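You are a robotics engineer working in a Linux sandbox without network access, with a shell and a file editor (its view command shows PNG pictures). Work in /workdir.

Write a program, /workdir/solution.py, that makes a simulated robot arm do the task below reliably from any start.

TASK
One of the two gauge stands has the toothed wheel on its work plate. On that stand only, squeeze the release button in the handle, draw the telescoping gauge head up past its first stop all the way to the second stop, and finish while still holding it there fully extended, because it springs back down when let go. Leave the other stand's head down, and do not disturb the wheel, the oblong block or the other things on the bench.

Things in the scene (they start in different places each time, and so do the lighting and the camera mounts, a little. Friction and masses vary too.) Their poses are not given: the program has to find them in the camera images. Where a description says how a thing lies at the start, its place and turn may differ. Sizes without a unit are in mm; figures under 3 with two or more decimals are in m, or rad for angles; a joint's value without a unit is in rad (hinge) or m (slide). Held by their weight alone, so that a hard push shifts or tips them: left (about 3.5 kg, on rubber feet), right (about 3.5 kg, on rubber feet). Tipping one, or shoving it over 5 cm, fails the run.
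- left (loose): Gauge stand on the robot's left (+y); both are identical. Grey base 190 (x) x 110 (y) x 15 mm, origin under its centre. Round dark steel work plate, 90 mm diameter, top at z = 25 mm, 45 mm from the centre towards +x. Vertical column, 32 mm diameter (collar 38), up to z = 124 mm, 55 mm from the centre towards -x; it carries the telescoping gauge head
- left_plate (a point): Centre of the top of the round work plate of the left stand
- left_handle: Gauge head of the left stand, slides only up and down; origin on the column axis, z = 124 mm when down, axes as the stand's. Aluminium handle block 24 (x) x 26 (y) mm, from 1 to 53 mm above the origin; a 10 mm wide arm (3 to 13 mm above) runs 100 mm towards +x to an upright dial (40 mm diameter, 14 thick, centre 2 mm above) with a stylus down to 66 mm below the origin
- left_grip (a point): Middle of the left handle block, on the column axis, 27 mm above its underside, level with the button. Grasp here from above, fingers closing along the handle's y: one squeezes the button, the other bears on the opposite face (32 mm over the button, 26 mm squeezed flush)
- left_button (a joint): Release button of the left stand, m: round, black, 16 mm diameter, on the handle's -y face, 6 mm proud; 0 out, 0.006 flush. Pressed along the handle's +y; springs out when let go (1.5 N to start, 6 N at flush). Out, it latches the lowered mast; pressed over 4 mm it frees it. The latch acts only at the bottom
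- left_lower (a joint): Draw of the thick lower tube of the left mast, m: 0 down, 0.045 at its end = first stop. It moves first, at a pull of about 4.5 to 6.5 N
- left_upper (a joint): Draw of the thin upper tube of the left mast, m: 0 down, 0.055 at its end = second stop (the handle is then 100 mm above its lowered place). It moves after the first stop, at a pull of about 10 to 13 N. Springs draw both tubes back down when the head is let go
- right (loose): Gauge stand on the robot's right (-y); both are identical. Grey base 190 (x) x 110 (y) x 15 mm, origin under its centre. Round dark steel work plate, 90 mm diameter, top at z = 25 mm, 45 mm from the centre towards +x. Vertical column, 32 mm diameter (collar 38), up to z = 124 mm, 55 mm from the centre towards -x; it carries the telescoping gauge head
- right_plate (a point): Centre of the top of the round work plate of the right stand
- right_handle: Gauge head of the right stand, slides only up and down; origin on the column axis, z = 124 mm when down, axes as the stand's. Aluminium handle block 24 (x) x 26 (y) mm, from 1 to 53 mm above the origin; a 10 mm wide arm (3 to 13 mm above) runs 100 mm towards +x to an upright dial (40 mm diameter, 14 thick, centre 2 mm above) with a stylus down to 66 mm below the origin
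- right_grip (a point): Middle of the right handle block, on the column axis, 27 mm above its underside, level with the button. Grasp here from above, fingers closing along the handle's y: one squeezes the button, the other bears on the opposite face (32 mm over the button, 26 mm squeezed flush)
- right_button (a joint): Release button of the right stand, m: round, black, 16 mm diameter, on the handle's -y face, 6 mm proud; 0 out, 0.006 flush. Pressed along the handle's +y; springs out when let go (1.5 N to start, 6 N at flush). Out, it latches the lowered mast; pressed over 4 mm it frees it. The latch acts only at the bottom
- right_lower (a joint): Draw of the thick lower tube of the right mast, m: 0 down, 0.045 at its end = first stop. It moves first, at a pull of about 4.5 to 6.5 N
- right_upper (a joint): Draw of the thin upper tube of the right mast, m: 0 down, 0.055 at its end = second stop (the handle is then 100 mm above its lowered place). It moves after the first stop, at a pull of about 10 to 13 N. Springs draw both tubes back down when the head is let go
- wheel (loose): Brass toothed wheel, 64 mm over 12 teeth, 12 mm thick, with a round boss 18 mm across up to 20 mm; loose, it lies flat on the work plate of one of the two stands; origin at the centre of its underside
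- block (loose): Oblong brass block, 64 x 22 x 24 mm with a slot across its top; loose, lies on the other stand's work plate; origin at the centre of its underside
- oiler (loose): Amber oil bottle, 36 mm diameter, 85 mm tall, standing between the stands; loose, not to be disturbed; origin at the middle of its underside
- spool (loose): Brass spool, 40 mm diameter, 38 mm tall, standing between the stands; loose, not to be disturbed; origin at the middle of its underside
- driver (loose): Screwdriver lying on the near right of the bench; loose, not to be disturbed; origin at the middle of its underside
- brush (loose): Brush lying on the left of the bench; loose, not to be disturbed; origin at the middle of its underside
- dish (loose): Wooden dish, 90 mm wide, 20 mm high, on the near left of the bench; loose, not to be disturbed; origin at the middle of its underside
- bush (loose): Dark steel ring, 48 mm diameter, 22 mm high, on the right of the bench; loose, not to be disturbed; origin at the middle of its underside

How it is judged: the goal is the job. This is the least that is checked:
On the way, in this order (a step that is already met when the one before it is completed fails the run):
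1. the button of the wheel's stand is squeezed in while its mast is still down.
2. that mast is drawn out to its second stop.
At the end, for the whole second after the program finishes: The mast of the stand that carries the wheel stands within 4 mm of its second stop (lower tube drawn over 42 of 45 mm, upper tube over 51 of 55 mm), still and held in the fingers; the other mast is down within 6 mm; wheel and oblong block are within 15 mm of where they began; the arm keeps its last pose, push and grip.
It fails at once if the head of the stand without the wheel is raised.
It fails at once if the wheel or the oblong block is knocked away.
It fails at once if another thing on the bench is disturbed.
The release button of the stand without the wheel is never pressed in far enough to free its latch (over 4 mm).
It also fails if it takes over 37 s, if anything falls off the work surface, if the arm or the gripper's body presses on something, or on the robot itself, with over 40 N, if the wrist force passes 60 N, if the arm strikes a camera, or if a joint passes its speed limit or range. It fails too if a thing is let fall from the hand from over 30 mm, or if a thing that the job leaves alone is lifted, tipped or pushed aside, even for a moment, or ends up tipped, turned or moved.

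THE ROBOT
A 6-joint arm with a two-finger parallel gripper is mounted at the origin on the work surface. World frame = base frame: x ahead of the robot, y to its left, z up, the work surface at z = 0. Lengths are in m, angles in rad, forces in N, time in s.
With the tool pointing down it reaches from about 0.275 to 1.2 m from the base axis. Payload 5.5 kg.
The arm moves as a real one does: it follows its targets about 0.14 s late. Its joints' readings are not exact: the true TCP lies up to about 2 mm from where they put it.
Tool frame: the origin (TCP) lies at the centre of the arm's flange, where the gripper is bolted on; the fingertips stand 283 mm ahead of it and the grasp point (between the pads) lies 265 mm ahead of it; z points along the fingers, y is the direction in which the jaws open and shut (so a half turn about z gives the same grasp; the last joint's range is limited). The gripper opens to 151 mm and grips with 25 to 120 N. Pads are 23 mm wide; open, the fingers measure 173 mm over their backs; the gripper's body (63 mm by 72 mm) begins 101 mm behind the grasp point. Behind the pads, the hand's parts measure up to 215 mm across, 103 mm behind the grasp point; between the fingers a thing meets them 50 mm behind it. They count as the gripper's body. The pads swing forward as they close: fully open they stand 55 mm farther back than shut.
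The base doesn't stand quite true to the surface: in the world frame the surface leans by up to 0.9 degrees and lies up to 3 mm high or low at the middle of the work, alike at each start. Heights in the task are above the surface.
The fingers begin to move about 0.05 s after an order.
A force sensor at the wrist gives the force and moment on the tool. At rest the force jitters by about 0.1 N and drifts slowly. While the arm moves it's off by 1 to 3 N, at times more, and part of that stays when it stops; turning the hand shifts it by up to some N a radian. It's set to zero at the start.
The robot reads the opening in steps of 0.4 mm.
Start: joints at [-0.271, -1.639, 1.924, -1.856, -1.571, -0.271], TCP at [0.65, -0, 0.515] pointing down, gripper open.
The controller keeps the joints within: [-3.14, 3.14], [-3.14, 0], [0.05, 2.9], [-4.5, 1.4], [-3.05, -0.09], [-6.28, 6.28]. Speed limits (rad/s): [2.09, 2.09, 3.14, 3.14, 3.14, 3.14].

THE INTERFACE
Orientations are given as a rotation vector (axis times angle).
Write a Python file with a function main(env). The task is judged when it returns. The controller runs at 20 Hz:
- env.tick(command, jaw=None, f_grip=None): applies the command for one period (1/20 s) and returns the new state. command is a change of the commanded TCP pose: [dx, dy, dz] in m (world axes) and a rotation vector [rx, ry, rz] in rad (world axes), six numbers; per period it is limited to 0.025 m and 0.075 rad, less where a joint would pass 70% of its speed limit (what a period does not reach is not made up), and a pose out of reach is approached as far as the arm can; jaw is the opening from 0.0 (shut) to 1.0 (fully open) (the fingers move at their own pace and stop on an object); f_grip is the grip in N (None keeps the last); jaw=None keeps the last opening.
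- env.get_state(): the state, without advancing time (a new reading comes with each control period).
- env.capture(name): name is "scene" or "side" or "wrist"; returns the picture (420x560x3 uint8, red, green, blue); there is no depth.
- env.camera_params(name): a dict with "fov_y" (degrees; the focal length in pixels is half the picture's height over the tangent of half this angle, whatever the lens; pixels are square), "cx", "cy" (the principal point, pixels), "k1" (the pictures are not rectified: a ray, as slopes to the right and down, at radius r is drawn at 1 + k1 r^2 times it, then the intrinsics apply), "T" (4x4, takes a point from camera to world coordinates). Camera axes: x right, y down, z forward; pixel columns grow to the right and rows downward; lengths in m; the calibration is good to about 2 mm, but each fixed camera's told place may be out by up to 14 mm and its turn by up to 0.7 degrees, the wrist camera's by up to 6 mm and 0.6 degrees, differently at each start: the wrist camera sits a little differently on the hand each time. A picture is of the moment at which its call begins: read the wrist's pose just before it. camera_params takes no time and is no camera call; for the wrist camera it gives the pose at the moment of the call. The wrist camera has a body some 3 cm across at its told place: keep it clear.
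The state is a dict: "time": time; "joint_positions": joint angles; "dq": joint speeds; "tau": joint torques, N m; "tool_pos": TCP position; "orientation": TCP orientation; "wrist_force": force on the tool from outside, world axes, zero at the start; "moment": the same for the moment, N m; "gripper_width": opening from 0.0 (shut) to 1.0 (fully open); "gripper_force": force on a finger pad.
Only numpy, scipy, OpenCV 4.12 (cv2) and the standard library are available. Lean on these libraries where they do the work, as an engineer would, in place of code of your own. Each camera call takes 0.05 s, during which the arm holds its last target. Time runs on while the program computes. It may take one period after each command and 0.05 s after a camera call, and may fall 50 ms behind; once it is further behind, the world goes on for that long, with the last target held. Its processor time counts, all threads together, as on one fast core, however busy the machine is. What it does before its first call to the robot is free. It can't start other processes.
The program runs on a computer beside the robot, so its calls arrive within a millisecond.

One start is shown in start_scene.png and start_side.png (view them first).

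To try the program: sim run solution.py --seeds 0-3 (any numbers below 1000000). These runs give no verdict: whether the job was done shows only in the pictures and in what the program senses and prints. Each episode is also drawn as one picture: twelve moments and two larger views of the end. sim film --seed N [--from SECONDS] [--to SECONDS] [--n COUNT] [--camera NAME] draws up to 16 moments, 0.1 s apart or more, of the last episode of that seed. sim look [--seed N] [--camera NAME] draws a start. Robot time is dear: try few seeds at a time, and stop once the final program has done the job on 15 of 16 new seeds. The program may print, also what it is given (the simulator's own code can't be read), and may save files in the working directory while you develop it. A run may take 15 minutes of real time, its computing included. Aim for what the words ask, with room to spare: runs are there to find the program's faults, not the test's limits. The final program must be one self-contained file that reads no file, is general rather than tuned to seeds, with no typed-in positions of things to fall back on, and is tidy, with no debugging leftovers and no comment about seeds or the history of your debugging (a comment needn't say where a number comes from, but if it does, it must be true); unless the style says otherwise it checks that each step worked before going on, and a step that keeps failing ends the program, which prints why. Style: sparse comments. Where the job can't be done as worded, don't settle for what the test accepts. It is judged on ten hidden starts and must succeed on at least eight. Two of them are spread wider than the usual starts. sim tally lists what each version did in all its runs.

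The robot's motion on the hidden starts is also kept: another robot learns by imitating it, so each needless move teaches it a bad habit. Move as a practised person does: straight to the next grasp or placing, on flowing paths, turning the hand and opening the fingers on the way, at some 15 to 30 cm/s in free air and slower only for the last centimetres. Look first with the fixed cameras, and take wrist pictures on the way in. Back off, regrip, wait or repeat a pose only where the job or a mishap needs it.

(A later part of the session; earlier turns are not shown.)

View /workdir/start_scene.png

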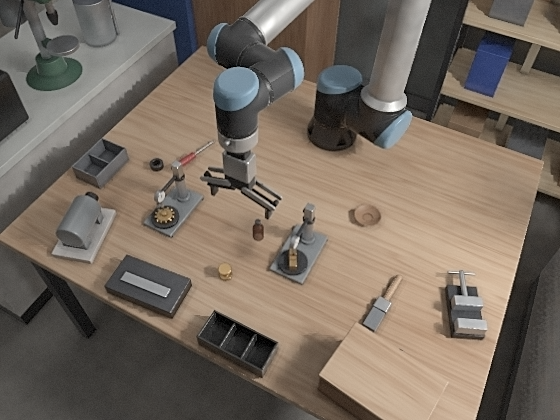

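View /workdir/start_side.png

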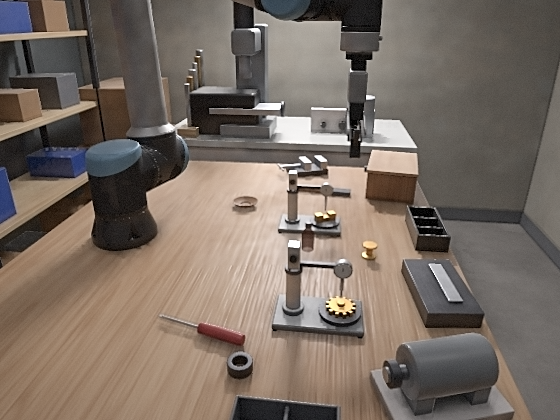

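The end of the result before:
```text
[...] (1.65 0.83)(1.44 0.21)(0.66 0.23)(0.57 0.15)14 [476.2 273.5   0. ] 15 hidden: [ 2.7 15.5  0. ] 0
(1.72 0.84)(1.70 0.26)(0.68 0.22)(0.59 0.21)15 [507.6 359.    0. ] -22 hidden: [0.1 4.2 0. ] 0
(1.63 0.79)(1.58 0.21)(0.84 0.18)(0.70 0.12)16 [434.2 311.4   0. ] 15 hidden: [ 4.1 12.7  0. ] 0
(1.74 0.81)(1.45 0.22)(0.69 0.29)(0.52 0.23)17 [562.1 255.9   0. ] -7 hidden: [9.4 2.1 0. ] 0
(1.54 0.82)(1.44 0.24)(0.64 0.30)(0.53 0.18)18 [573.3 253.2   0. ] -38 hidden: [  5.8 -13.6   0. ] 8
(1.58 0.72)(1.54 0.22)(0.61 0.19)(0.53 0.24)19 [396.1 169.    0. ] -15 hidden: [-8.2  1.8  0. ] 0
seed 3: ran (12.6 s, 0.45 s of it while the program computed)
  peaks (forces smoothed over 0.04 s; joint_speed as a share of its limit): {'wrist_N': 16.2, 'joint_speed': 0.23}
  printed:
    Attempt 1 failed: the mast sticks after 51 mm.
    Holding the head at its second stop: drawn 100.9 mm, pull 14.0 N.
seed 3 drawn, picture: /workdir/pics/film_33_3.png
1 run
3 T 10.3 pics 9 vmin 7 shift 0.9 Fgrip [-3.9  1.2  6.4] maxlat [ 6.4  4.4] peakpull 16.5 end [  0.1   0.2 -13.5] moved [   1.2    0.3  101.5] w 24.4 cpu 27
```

```bash
cd /workdir; sed -n '1,50p;/^class StandTracker/,$p' solution.py; sim run solution.py --seeds 1000-1007
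```

```text
"""Draw the gauge head of the stand with the toothed wheel up to its second stop and hold it."""
import cv2
import numpy as np
from scipy.optimize import least_squares
from scipy.spatial.transform import Rotation

cv2.setNumThreads(1)

DT = 0.05

# Stand frame: axes as the stand's, origin on the bench under the column.
PLATE = np.array([0.100, 0.0, 0.0])
GRIP = np.array([0.0, 0.0, 0.152])
BASE = ((-0.040, -0.055, 0.003), (0.150, 0.055, 0.015))
HANDLE = ((-0.012, -0.013, 0.125), (0.012, 0.013, 0.177))
DIAL_ARM = ((0.012, -0.005, 0.127), (0.083, 0.005, 0.137))
DIAL = ((0.079, -0.009, 0.105), (0.121, 0.009, 0.147))
COLUMN = ((-0.019, -0.019, 0.015), (0.019, 0.019, 0.124))
BUTTON = ((-0.009, -0.020, 0.142), (0.009, -0.013, 0.161))
PLATE_RADIUS, PLATE_TOP, WHEEL_TOP = 0.045, 0.025, 0.037
BEVEL = 0.0004
HANDLE_WIDTH = 0.026
STROKE = 0.100
BUTTON_PRELOAD, BUTTON_RATE = 1.5, 750.0

# Tool frame; the fingertip figures hold at the approach opening.
JAW_SPAN = 0.151
GRASP_DEPTH = 0.265
APPROACH_OPENING = 0.068
TIP_X, TIP_INNER, TIP_OUTER, TIP_Z = 0.0115, 0.0350, 0.0445, 0.276
HAND = [((-0.016, 0.029, 0.0), (0.018, 0.052, 0.282)),
        ((-0.016, -0.052, 0.0), (0.018, -0.029, 0.282)),
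        ((-0.020, 0.020, 0.0), (0.022, 0.075, 0.240)),
        ((-0.020, -0.075, 0.0), (0.022, -0.020, 0.240)),
        ((-0.030, -0.060, 0.0), (0.022, 0.060, 0.165))]

NEAR_OPENING = 0.050
TOUCH_OPENING = 0.037  # reading at which a centred hand meets the button
GRIP_FORCE = 60.0
STOP_PULL = 2.5  # N above the springs' pull
MAX_PULL = 21.0
GIVE = 1.5e-5  # m per N each period
CREEP = 0.003
SAG = 0.0008  # allowance for the arm and fingers giving under the pull
ATTEMPTS = 3

CELL = 0.005
YAWS = np.radians(np.arange(-180, 180, 7.5))


class StandTracker:
    """Fits the stand's pose and the wrist camera's mounting error together.

    The fingertips, seen in the same pictures, pin the camera to the hand. Unknowns: stand
    position, lean (2) and yaw; camera shift and turn.
    """

    PRIOR = np.array([np.inf, np.inf, 0.002, 0.004, 0.004, np.inf] + [0.004] * 3 + [0.006] * 3)

    def __init__(self, column, yaw):
        self.x = np.r_[column, 0, 0, yaw, np.zeros(6)]
        self.shots = []
        self.finger_scores = 0

    @staticmethod
    def frames(x):
        stand = pose(x[:3], (x[3], x[4], 0)) @ pose((0, 0, 0), (0, 0, x[5]))
        return stand, pose(x[6:9], x[9:])

    def grasp(self):
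        """TCP position and yaw that put the pads on the button."""
        return np.r_[apply(self.frames(self.x)[0], GRIP) + (0, 0, GRASP_DEPTH), self.x[5]]

    def residuals(self, x, shots):
        stand, mount = self.frames(x)
        errors = [((view.project(apply(T, points), mount) - pixels) * normals).sum(1)
                  for view, *matches in shots
                  for T, (points, pixels, normals) in zip((view.tool, stand), matches)]
        return np.concatenate(errors)

    def solve(self, x, shots, scale):
        def errors(x):
            return np.r_[x / self.PRIOR, self.residuals(x, shots)]

        def cauchy_on_pixels(z):
            rho = np.array([np.log1p(z), 1 / (1 + z), np.zeros_like(z)])
            rho[0, :len(x)], rho[1, :len(x)] = z[:len(x)], 1
            return rho

        return least_squares(errors, x, loss=cauchy_on_pixels, f_scale=scale, max_nfev=6).x

    def visible(self, x, camera, tool):
        stand, mount = self.frames(x)
        points, eye = apply(stand, STAND_EDGES[:, :3]), (camera @ mount)[:3, 3]
        return ~(hidden(points, eye, stand, [HANDLE, DIAL_ARM, DIAL, COLUMN, BUTTON])
                 | hidden(points, eye, tool, HAND))

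    def match_fingers(self, view):
        """Find the dark fingertips, pooling the evidence of all pictures so far."""
        pixels, normals = project_edges(view, place_edges(view.tool, FINGER_EDGES), np.eye(4))
        shifts = np.mgrid[-18:19, -18:19].reshape(2, -1, 1).transpose(1, 2, 0)
        outer, inner = (np.log(view.sample(pixels + shifts + side * normals).mean(2) + 30)
                        for side in (1.2, -1.2))
        self.finger_scores += np.clip(outer - inner, -0.6, 0.6).mean(1)
        pixels += shifts[self.finger_scores.argmax()]
        return snap(view, FINGER_EDGES[:, :3], pixels, normals, 2.5)

    def match_stand(self, view, x, reach):
        stand, mount = self.frames(x)
        pixels, normals = project_edges(view, place_edges(stand, STAND_EDGES), mount)
        pixels[~self.visible(x, view.T, view.tool)] = -1
        return snap(view, STAND_EDGES[:, :3], pixels, normals, reach)

    def search(self, view):
        """The estimate moved to where the base template fits this picture best."""
        x = self.x.copy()
        plate = x[:3] + rot_z(x[5]) @ PLATE
        k = np.arange(-45, 46) * CELL
        near = abs(wrap(YAWS - x[5])) < 0.45
        scores = stand_scores(view, plate[0] + k, plate[1] + k, TEMPLATES[near])
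        a, i, j = peak(scores * (np.hypot(k[:, None], k) < 0.05))
        x[5] += wrap(YAWS[near][a] - x[5])
        x[:3] = plate + (k[i], k[j], 0) - rot_z(x[5]) @ PLATE
        return x

    def absorb(self, view):
        """Take in a picture if it fits; a generator, so that the arm can move meanwhile."""
        x, fingers = self.x, self.match_fingers(view)
        if not self.shots:
            x = self.search(view)
            yield
            for reach in (8, 6):
                x = self.solve(x, [(view, fingers, self.match_stand(view, x, reach))], reach / 3)
            yield
        for reach in (4, 3):
            x = self.solve(x, [(view, fingers, self.match_stand(view, x, reach))], reach / 3)
        yield
        shot = (view, fingers, self.match_stand(view, x, 2))
        x = self.solve(x, self.shots[-1:] + [shot], 0.8)
        on_fingers, on_stand, on_handle, teeth = self.support(x, shot)
        if on_stand >= 90 and teeth > 0.45:
            self.x = x
            if on_fingers >= 30 and on_handle >= 22:
                self.shots.append(shot)

    def support(self, x, shot):
        """Edge points that fit on the fingers, the stand and its handle; and the wheel's score."""
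        view, (finger_points, *_), (stand_points, *_) = shot
        fingers, stand = np.split(abs(self.residuals(x, [shot])) < 1.2, [len(finger_points)])
        handle = stand[stand_points[:, 2] > GRIP[2]]
        teeth = toothiness(view, apply(self.frames(x)[0], PLATE))
        return fingers.sum(), stand.sum(), handle.sum(), teeth


# ---- Motion ----

class Arm:
    """Keeps the commanded pose as position and yaw, with the tool pointing down."""

    def __init__(self, env):
        self.env = env
        self.state = env.get_state()
        ahead = Rotation.from_rotvec(self.state["orientation"]).apply([1, 0, 0])
        self.target = np.r_[self.state["tool_pos"], np.arctan2(ahead[1], ahead[0])]

    def step(self, target, opening=None):
        move = target - self.target
        move /= max(1, np.linalg.norm(move[:3]) / 0.024, abs(move[3]) / 0.07)
        jaw = None if opening is None else opening / JAW_SPAN
        self.state = self.env.tick([*move[:3], 0, 0, move[3]], jaw, GRIP_FORCE)
        self.target = self.target + move

    @property
    def force(self):
        return np.array(self.state["wrist_force"])

    @property
    def opening(self):
        return self.state["gripper_width"] * JAW_SPAN

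    @property
    def holding(self):
        flush = -0.004 < self.opening - HANDLE_WIDTH < 0.001
        return flush and self.pad_force > 0.6 * GRIP_FORCE

    @property
    def pad_force(self):
        return self.state["gripper_force"]

    @property
    def position(self):
        return np.array(self.state["tool_pos"])


def swoop(start, goal, u):
    """A curve that leaves level, turning the hand, and arrives straight down."""
    across = 1 - (1 - u) ** 3
    return start + (goal - start) * np.stack([across, across, u ** 3, across], axis=-1)


def pace(speed, top_speed, left):
    """Next speed along a path, braking to stop after the distance left."""
    return min(speed + 0.7 * DT, top_speed, np.sqrt(2 * 0.25 * max(left, 0)), max(left, 0) / DT)


def approach(arm, tracker):
    """Sweep down astride the handle, correcting the aim from wrist pictures on the way."""
    start = arm.target
    aim, goal = tracker.grasp(), tracker.grasp()
    us = np.linspace(0, 1, 200)
    path = swoop(start, goal, us)
    arc = np.r_[0, np.linalg.norm(np.diff(path, axis=0) * (1, 1, 1, 0.22), axis=1).cumsum()]
    off_axis, above = np.linalg.norm((path - goal)[:, :2], axis=1), path[:, 2] - goal[2]
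    # The fingertips stay above the handle until the aim is confirmed and corrected.
    gate = arc[np.argmax(above < 0.052)]
    looks = [min(arc[np.argmax(off_axis < d)], gate - 0.001) for d in (0.07, 0.015, 0.002)]
    done, speed, spare_looks, work = 0.0, 0.0, 3, None
    deadline = arm.state["time"] + 8
    while done < arc[-1] - 1e-6 or work or abs(tracker.grasp() - goal)[:3].max() > 0.0002:
        if not (looks or work or tracker.shots):
            if not spare_looks:
                raise Failure("the wrist camera does not confirm the stand with the wheel")
            looks, spare_looks = [done], spare_looks - 1
        if looks and done >= looks[0] and not work and abs(arm.opening - APPROACH_OPENING) < 0.001:
            work = tracker.absorb(View(arm.env, "wrist"))
            looks = [place for place in looks if place > done]
        if work and next(work, "finished"):
            work = None
        aimed = tracker.shots and np.linalg.norm((tracker.grasp() - goal)[:2]) < 0.006
        end = arc[-1] if aimed else gate
        speed = pace(speed, 0.28, end - done)
        done += speed * DT
        aim += 0.5 * (tracker.grasp() - aim)
        goal += 0.5 * (aim - goal)
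        astride = done > arc[-1] - 0.01 and not work
        arm.step(swoop(start, goal, np.interp(done, arc, us)),
                 NEAR_OPENING if astride else APPROACH_OPENING)
        if arm.force[2] > 15:
            raise Failure("the hand met something on the way down")
        if arm.state["time"] > deadline:
            raise Failure("the hand did not get to the handle in time")


def squeeze(arm):
    """Close on the handle, pressing the button flush; returns the unloaded force reading."""
    start, side = arm.target, rot_z(arm.target[3])[:, 1]
    unloaded, shift = [], 0.0
    for opening in np.linspace(NEAR_OPENING, HANDLE_WIDTH, 11)[1:]:
        # The pads swing forward as they close, so the hand rises to match.
        rise = 0.1 * max(TOUCH_OPENING - opening, 0)
        arm.step(start + np.r_[shift * side[:2], rise, 0], opening)
        if arm.opening > TOUCH_OPENING and arm.pad_force < 0.3:
            unloaded.append(arm.force)
        elif 0.030 < arm.opening < TOUCH_OPENING - 0.001:
            # The button's spring tells how far it is in, hence how far off centre the hand is.
            pressed = (2 * arm.pad_force - BUTTON_PRELOAD) / BUTTON_RATE
            off_centre = max(pressed, -0.0005) - (TOUCH_OPENING - arm.opening) / 2
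            shift = np.clip((arm.position - start[:3]) @ side - off_centre, -0.003, 0.003)
    for _ in range(12):
        arm.step(arm.target, 0.0)
        if arm.holding and unloaded:
            return np.mean(unloaded[-2:], axis=0)
    raise Failure(f"the button is not squeezed flush (opening {arm.opening * 1000:.1f} mm)")


def yielding_step(arm, tare, rise):
    """Move vertically while giving way sideways to the mast; returns the pull."""
    arm.step(arm.target + np.r_[GIVE * (arm.force - tare)[:2], rise, 0])
    return (tare - arm.force)[2]


def draw(arm, tare):
    """Pull the head up until the second stop is felt, then bear lightly against it."""
    bottom, speed, pulls = arm.position[2], 0.0, []
    while True:
        left = bottom + STROKE + SAG - arm.target[2]
        speed = max(min(pace(speed, 0.16, left), 9 * left), CREEP)
        pull = yielding_step(arm, tare, speed * DT)
        drawn = arm.position[2] - bottom
        if drawn < STROKE - 0.001:
            pulls.append(pull)
        elif pull > np.median(pulls[-3:]) + STOP_PULL:
            break
        if pull > MAX_PULL:
            raise Failure(f"the mast sticks after {drawn * 1000:.0f} mm")
        if not arm.holding or drawn > STROKE + 0.005:
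            raise Failure("the handle slipped in the fingers")
    spring = np.median(pulls[-3:])
    pull = yielding_step(arm, tare, -2 * CREEP * DT)
    for _ in range(5):
        pull = yielding_step(arm, tare, GIVE * (spring + STOP_PULL - pull))
    drawn = arm.position[2] - bottom
    if not arm.holding or pull < spring - 2 or drawn < STROKE - 0.002:
        raise Failure("the head is not held at the second stop")
    print(f"Holding the head at its second stop: drawn {drawn * 1000:.1f} mm, pull {pull:.1f} N.")


def move_to_height(arm, height):
    speed = 0.0
    while abs(left := height - arm.target[2]) > 1e-6:
        speed = pace(speed, 0.16, abs(left))
        arm.step(arm.target + (0, 0, np.sign(left) * speed * DT, 0))


def back_off(arm, grasp_height):
    """Let the head down if it is held, let go and rise clear of the handle."""
    if arm.opening < NEAR_OPENING - 0.01:
        move_to_height(arm, grasp_height + 0.0015)
        for _ in range(3):
            arm.step(arm.target)
    for _ in range(3):
        arm.step(arm.target, APPROACH_OPENING)
    move_to_height(arm, grasp_height + 0.09)


def main(env):
    arm = Arm(env)
    for attempt in range(1, ATTEMPTS + 1):
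        tracker = None
        try:
            tracker = StandTracker(*find_wheel_stand([View(env, "scene"), View(env, "side")]))
            approach(arm, tracker)
            draw(arm, squeeze(arm))
            return
        except Failure as reason:
            print(f"Attempt {attempt} failed: {reason}.")
            if tracker:
                back_off(arm, tracker.grasp()[2])
    print("Giving up: the head is not drawn.")
seed 1000: ran (6.33 s, 0.23 s of it while the program computed)
  peaks (forces smoothed over 0.04 s; joint_speed as a share of its limit): {'wrist_N': 15.21, 'joint_speed': 0.28}
  printed:
    Holding the head at its second stop: drawn 100.7 mm, pull 13.3 N.
seed 1001: ran (6.87 s, 0.23 s of it while the program computed)
  peaks (forces smoothed over 0.04 s; joint_speed as a share of its limit): {'wrist_N': 15.68, 'joint_speed': 0.24}
  printed:
    Holding the head at its second stop: drawn 100.8 mm, pull 13.7 N.
seed 1002: ran (6.52 s, 0.23 s of it while the program computed)
  peaks (forces smoothed over 0.04 s; joint_speed as a share of its limit): {'wrist_N': 15.06, 'joint_speed': 0.22}
  printed:
    Holding the head at its second stop: drawn 100.8 mm, pull 13.1 N.
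seed 1003: ran (6.01 s, 0.21 s of it while the program computed)
  peaks (forces smoothed over 0.04 s; joint_speed as a share of its limit): {'wrist_N': 16.93, 'joint_speed': 0.15}
  printed:
    Holding the head at its second stop: drawn 100.9 mm, pull 14.6 N.
seed 1004: ran (6.5 s, 0.2 s of it while the program computed)
  peaks (forces smoothed over 0.04 s; joint_speed as a share of its limit): {'wrist_N': 16.27, 'joint_speed': 0.19}
  printed:
    Holding the head at its second stop: drawn 100.8 mm, pull 13.9 N.
seed 1005: ran (6.79 s, 0.19 s of it while the program computed)
  peaks (forces smoothed over 0.04 s; joint_speed as a share of its limit): {'wrist_N': 15.57, 'joint_speed': 0.23}
  printed:
    Holding the head at its second stop: drawn 100.9 mm, pull 13.5 N.
seed 1006: ran (6.2 s, 0.2 s of it while the program computed)
  peaks (forces smoothed over 0.04 s; joint_speed as a share of its limit): {'wrist_N': 15.13, 'joint_speed': 0.35}
  printed:
    Holding the head at its second stop: drawn 100.8 mm, pull 13.5 N.
seed 1007: ran (6.9 s, 0.25 s of it while the program computed)
  peaks (forces smoothed over 0.04 s; joint_speed as a share of its limit): {'wrist_N': 15.22, 'joint_speed': 0.21}
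  printed:
    Holding the head at its second stop: drawn 100.8 mm, pull 13.4 N.
seed 1000 drawn, picture: /workdir/pics/film_41_1000.png
seed 1001 drawn, picture: /workdir/pics/film_41_1001.png
seed 1002 drawn, picture: /workdir/pics/film_41_1002.png
seed 1003 drawn, picture: /workdir/pics/film_41_1003.png
seed 1004 drawn, picture: /workdir/pics/film_41_1004.png
seed 1005 drawn, picture: /workdir/pics/film_41_1005.png
seed 1006 drawn, picture: /workdir/pics/film_41_1006.png
seed 1007 drawn, picture: /workdir/pics/film_41_1007.png
8 run
```

```bash
cd /workdir; sim run solution.py --seeds 1008-1015 | grep -v 'printed\|picture'; python3 - <<'E'
import cv2,glob,numpy as np
for k,b in enumerate((1000,1008)):
    t=[]
    for s in range(b,b+8):
        im=cv2.imread(glob.glob(f'pics/film_*_{s}.png')[0]);t.append(np.hstack([im[675:,100:500],im[675:,600:]]))
    cv2.imwrite(f'pics/e{k}.png',np.vstack([np.hstack(t[i:i+2]) for i in range(0,8,2)]))
E
sim tally solution.py; sim film --seed 1003 --from 2 --n 12 --camera wrist
```

View /workdir/pics/e0.png

View /workdir/pics/e1.png

```text
seed 1008: ran (6.33 s, 0.23 s of it while the program computed)
  peaks (forces smoothed over 0.04 s; joint_speed as a share of its limit): {'wrist_N': 15.42, 'joint_speed': 0.18}
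    Holding the head at its second stop: drawn 100.8 mm, pull 13.6 N.
seed 1009: ran (6.34 s, 0.24 s of it while the program computed)
  peaks (forces smoothed over 0.04 s; joint_speed as a share of its limit): {'wrist_N': 15.41, 'joint_speed': 0.16}
    Holding the head at its second stop: drawn 100.9 mm, pull 13.6 N.
seed 1010: ran (6.64 s, 0.24 s of it while the program computed)
  peaks (forces smoothed over 0.04 s; joint_speed as a share of its limit): {'wrist_N': 16.49, 'joint_speed': 0.16}
    Holding the head at its second stop: drawn 100.9 mm, pull 13.9 N.
seed 1011: ran (6.52 s, 0.22 s of it while the program computed)
  peaks (forces smoothed over 0.04 s; joint_speed as a share of its limit): {'wrist_N': 15.81, 'joint_speed': 0.25}
    Holding the head at its second stop: drawn 100.8 mm, pull 13.8 N.
seed 1012: ran (6.29 s, 0.19 s of it while the program computed)
  peaks (forces smoothed over 0.04 s; joint_speed as a share of its limit): {'wrist_N': 14.57, 'joint_speed': 0.16}
    Holding the head at its second stop: drawn 100.8 mm, pull 12.6 N.
seed 1013: ran (7.16 s, 0.21 s of it while the program computed)
  peaks (forces smoothed over 0.04 s; joint_speed as a share of its limit): {'wrist_N': 16.3, 'joint_speed': 0.26}
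    Holding the head at its second stop: drawn 100.9 mm, pull 14.5 N.
seed 1014: ran (6.56 s, 0.21 s of it while the program computed)
  peaks (forces smoothed over 0.04 s; joint_speed as a share of its limit): {'wrist_N': 15.96, 'joint_speed': 0.24}
    Holding the head at its second stop: drawn 100.9 mm, pull 13.8 N.
seed 1015: ran (6.37 s, 0.23 s of it while the program computed)
  peaks (forces smoothed over 0.04 s; joint_speed as a share of its limit): {'wrist_N': 15.77, 'joint_speed': 0.35}
    Holding the head at its second stop: drawn 100.9 mm, pull 14.0 N.
8 run
version 1, grab.py: 2 runs, on seeds 0-1; peak wrist force 0 N, highest fall 0 mm, largest shift of a thing to be left alone 0 mm
version 2, grab.py: 20 runs, on seeds 0-19; peak wrist force 0 N, highest fall 0 mm, largest shift of a thing to be left alone 0 mm
version 3, probe.py: 3 runs, on seeds 0,2,12; peak wrist force 1 N, highest fall 0 mm, largest shift of a thing to be left alone 0 mm
version 4, dev.py: 1 runs, on seeds 0; peak wrist force 13 N, highest fall 0 mm, largest shift of a thing to be left alone 0 mm
version 5, dev.py: 2 runs, on seeds 0-1; peak wrist force 16 N, highest fall 0 mm, largest shift of a thing to be left alone 0 mm
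version 6, dev.py: 4 runs, on seeds 1-2,7-8; peak wrist force 16 N, highest fall 0 mm, largest shift of a thing to be left alone 0 mm
version 7, dev.py: 1 runs, on seeds 3; peak wrist force 16 N, highest fall 0 mm, largest shift of a thing to be left alone 0 mm
version 8, solution.py as it stands: 16 runs, on seeds 1000-1015; peak wrist force 17 N, highest fall 0 mm, largest shift of a thing to be left alone 0 mm
picture: /workdir/pics/part_0_1003.png
```

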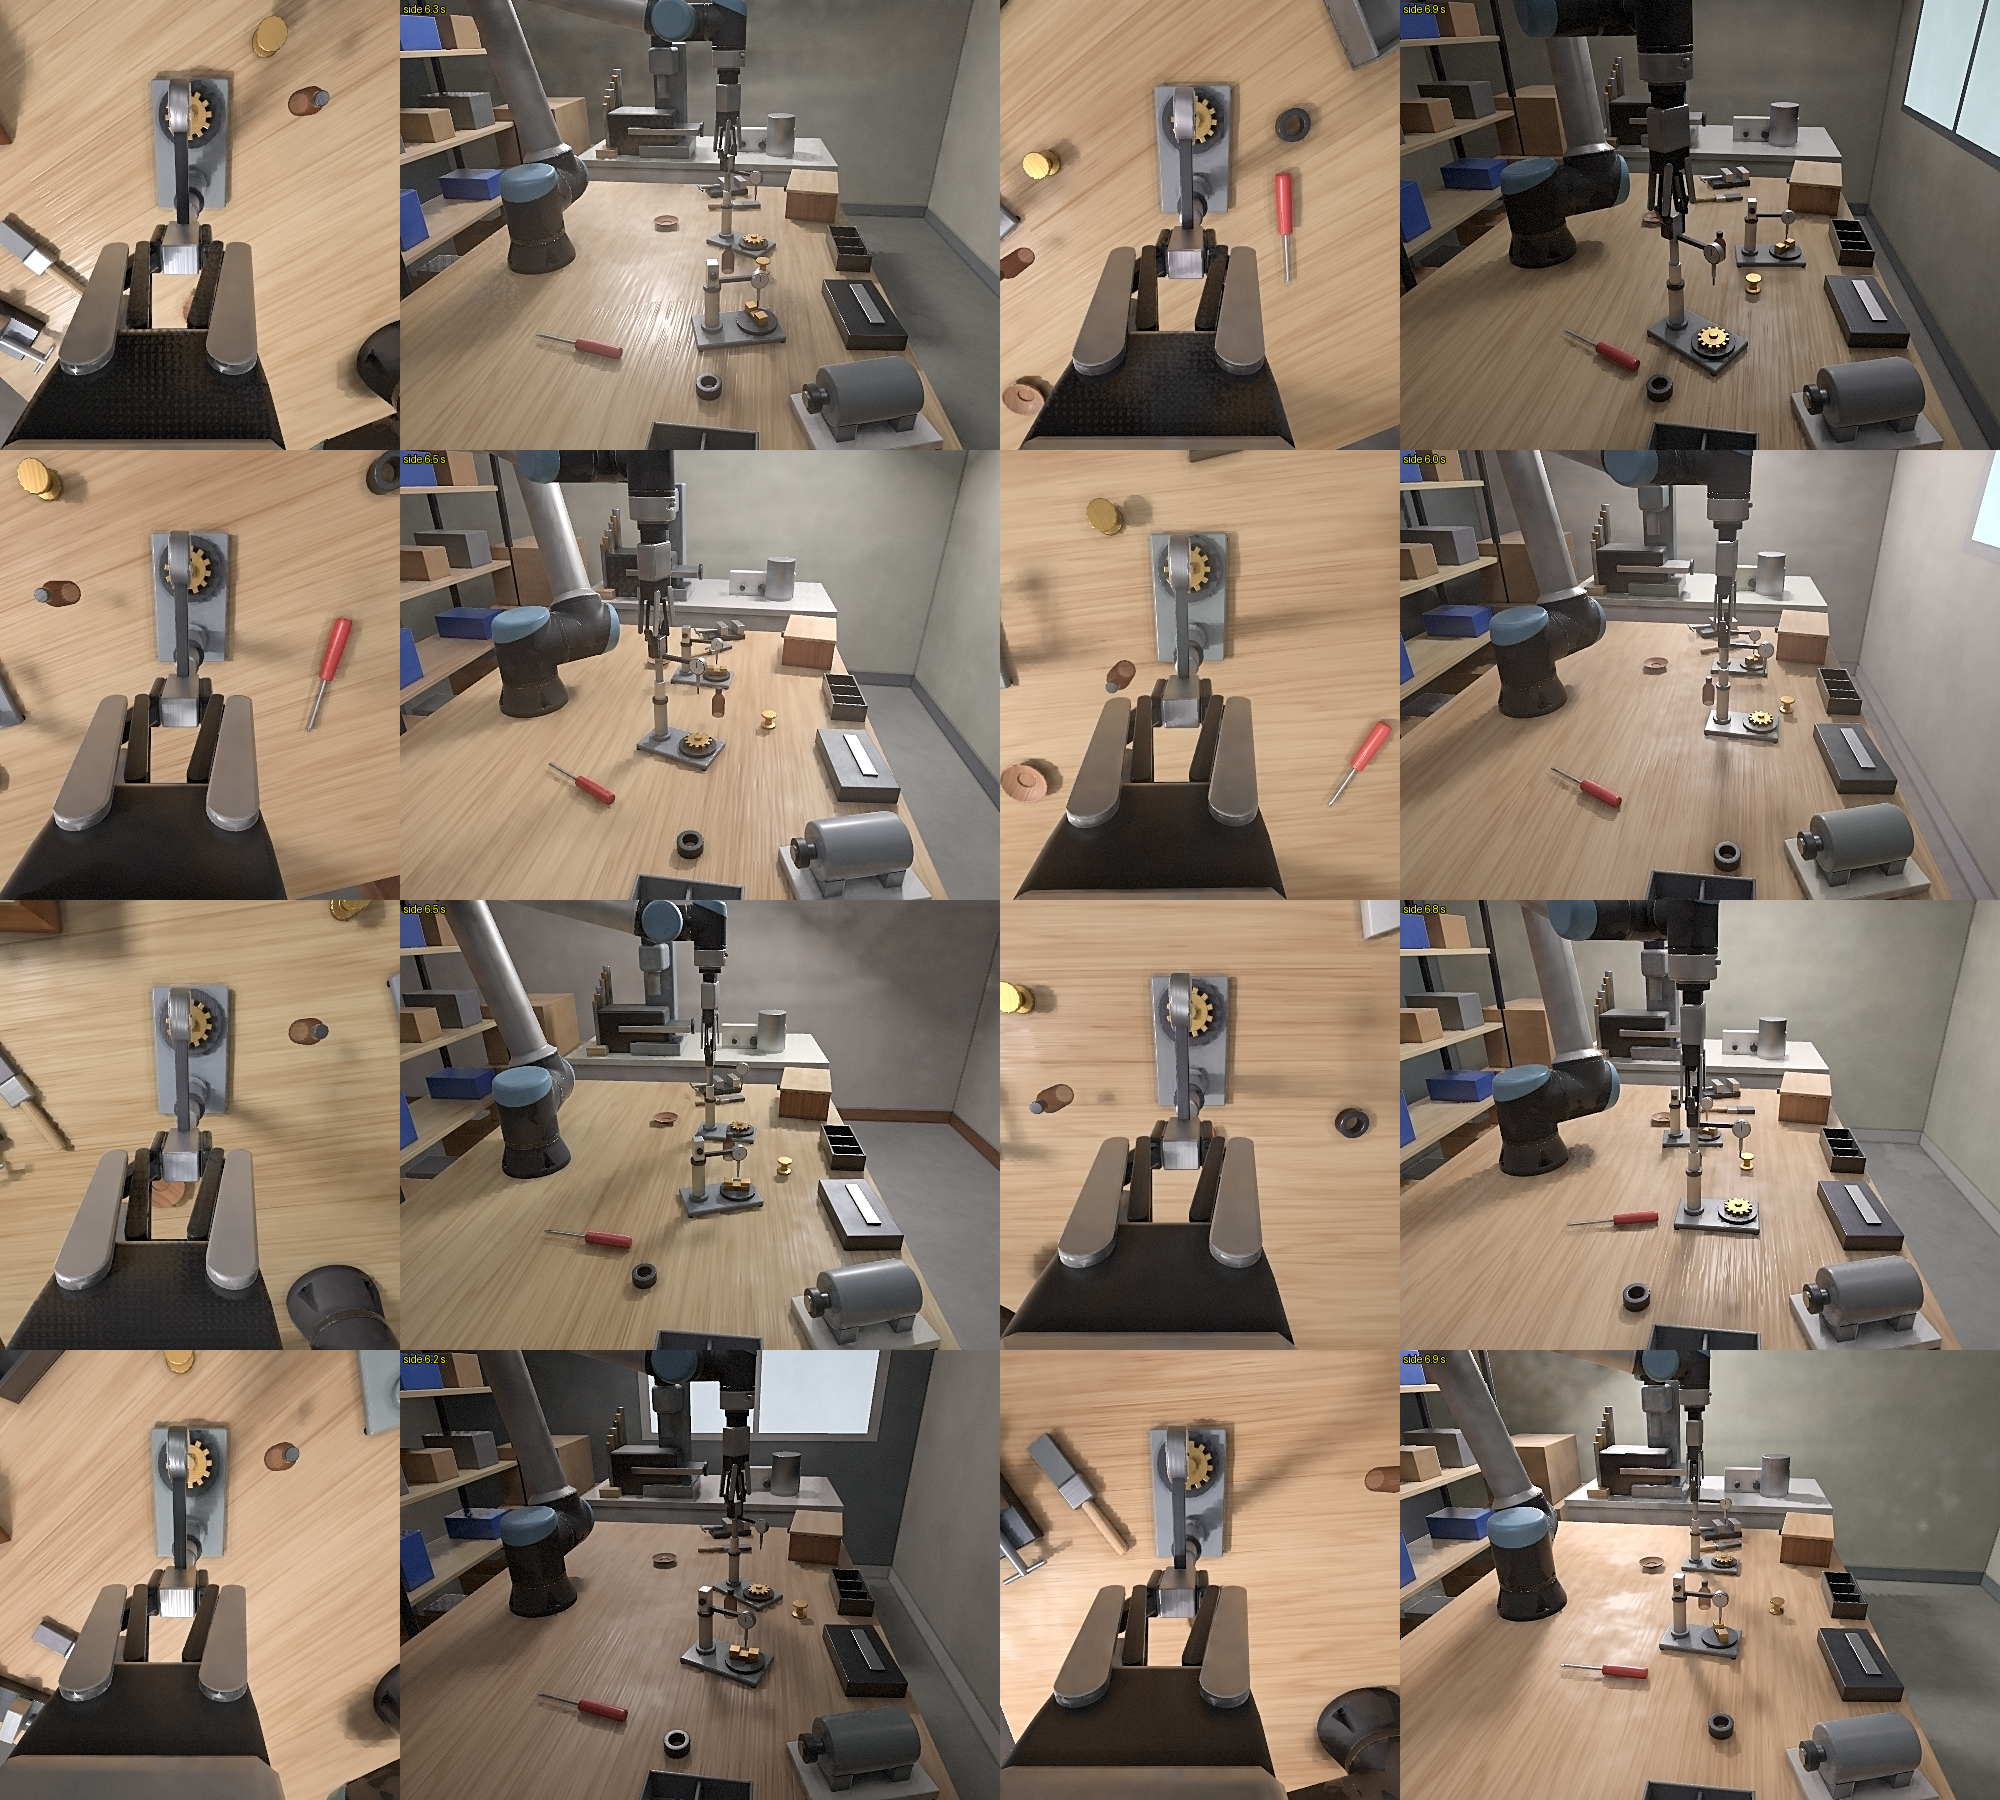

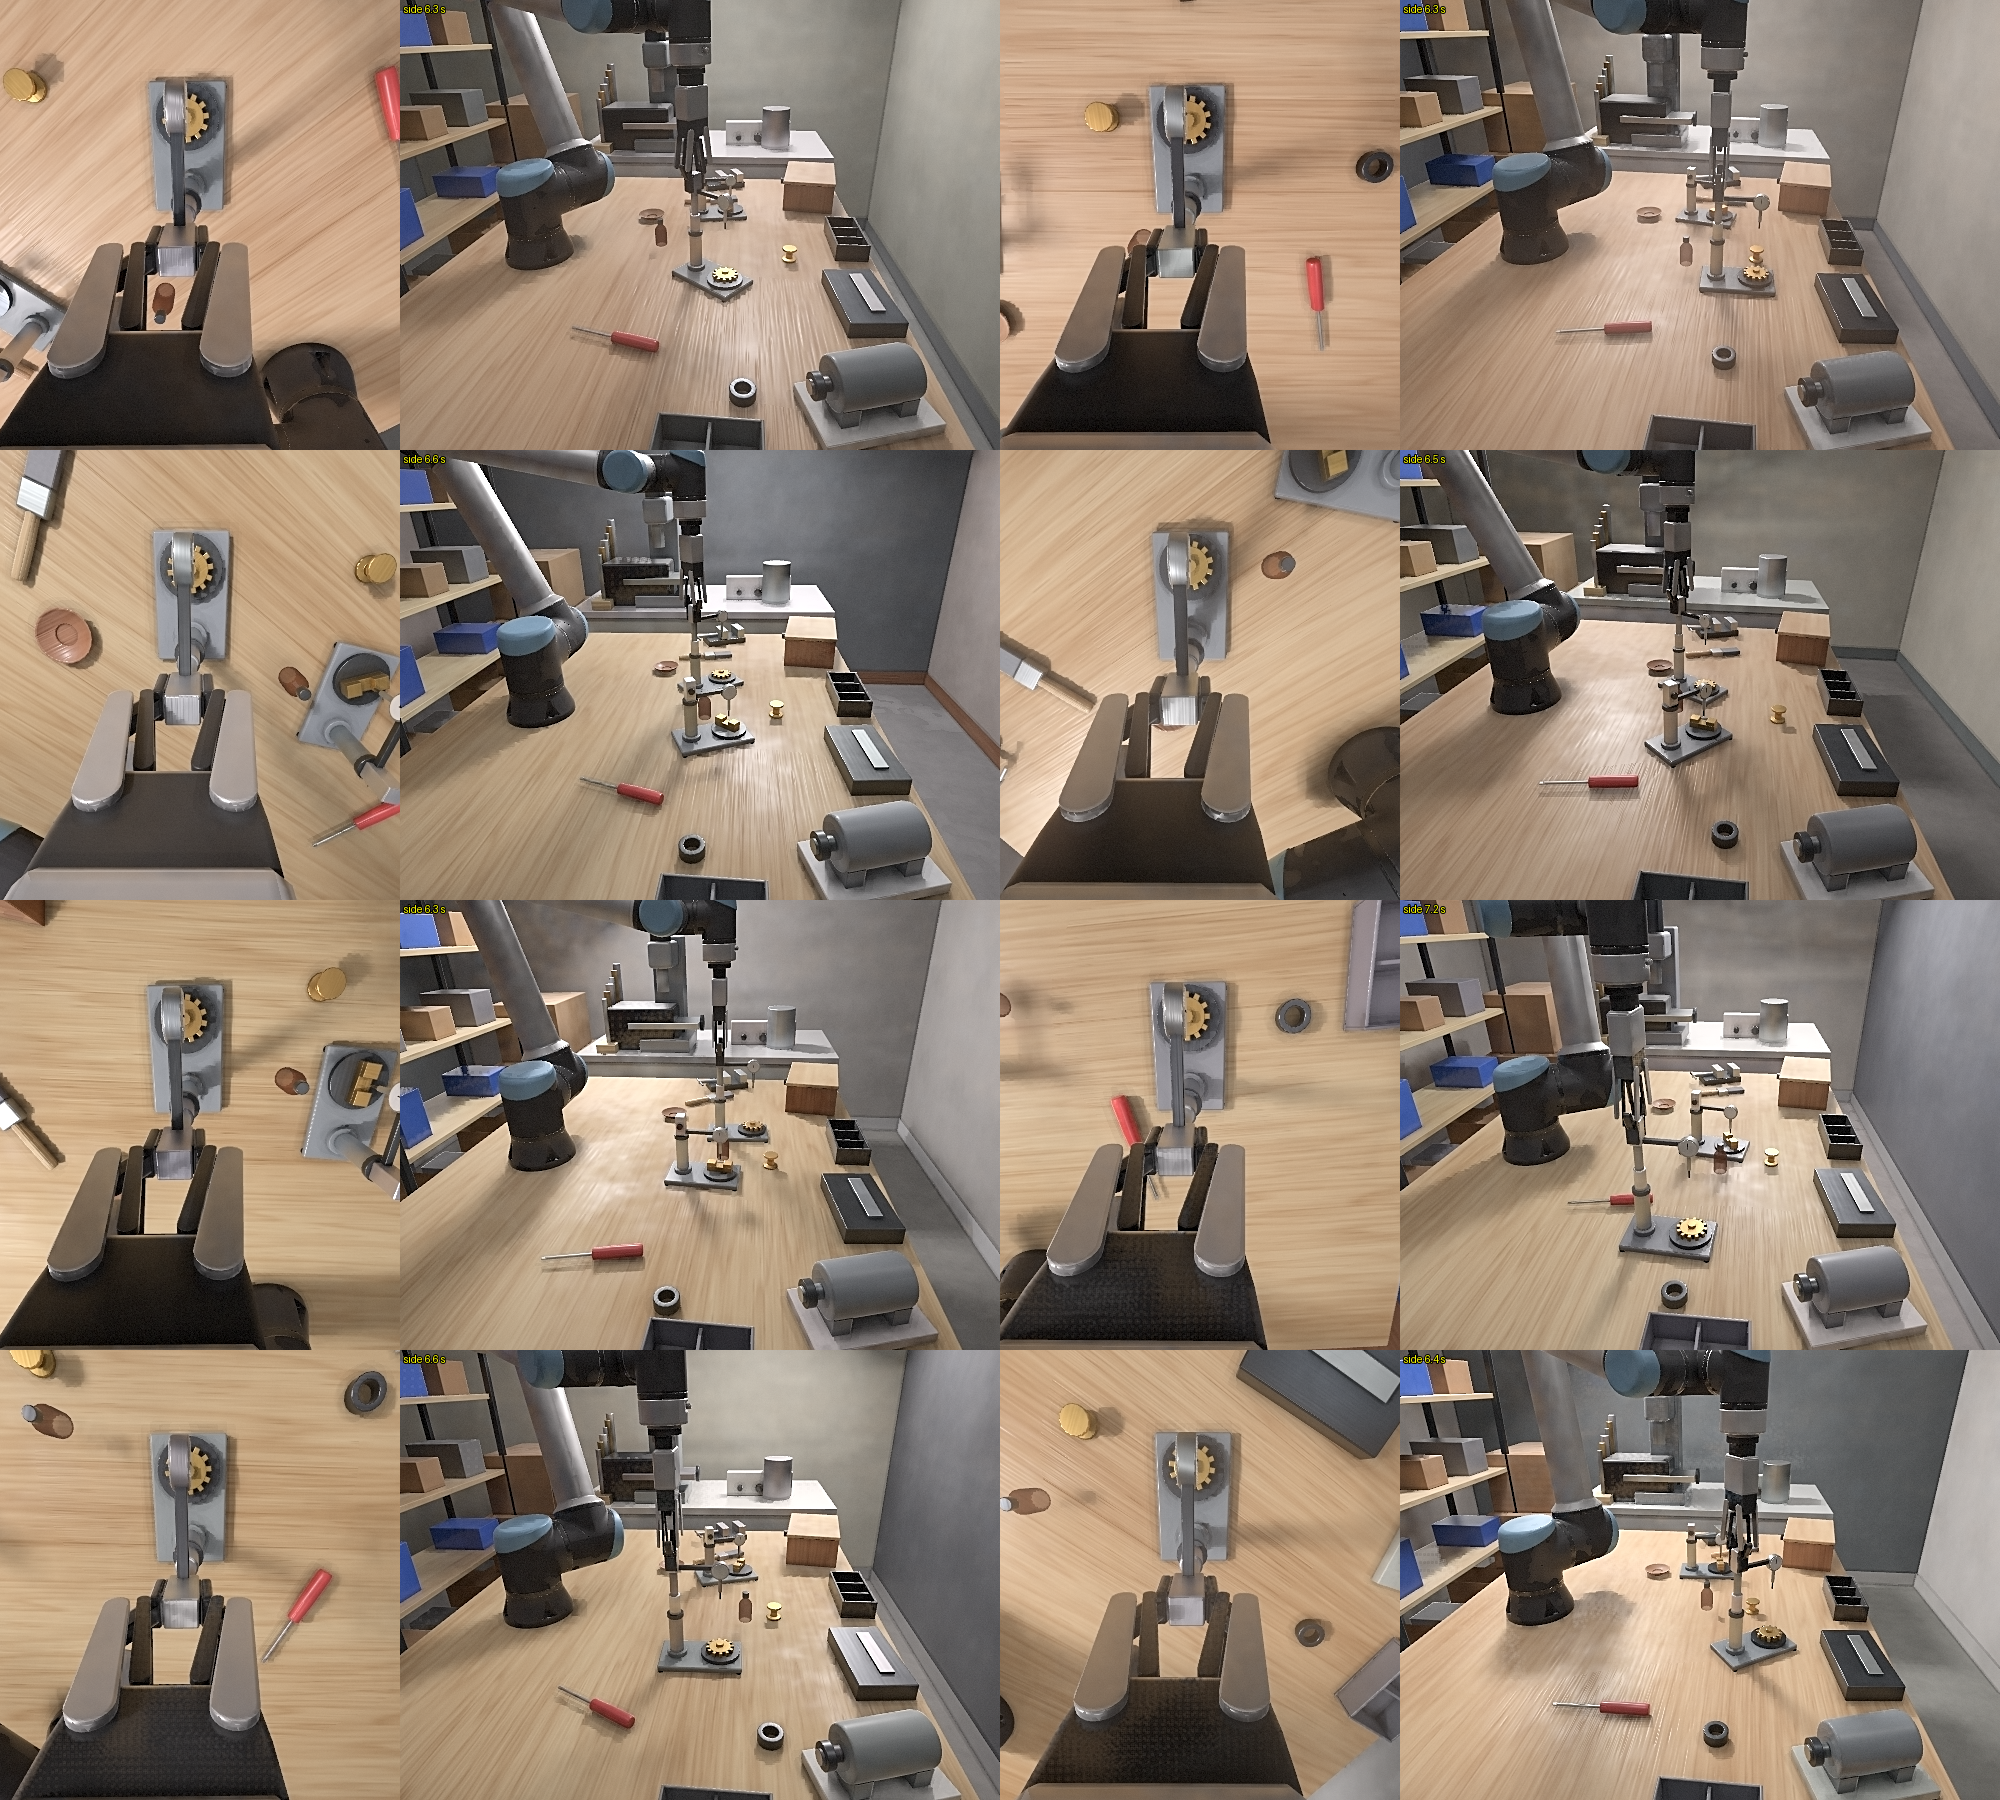

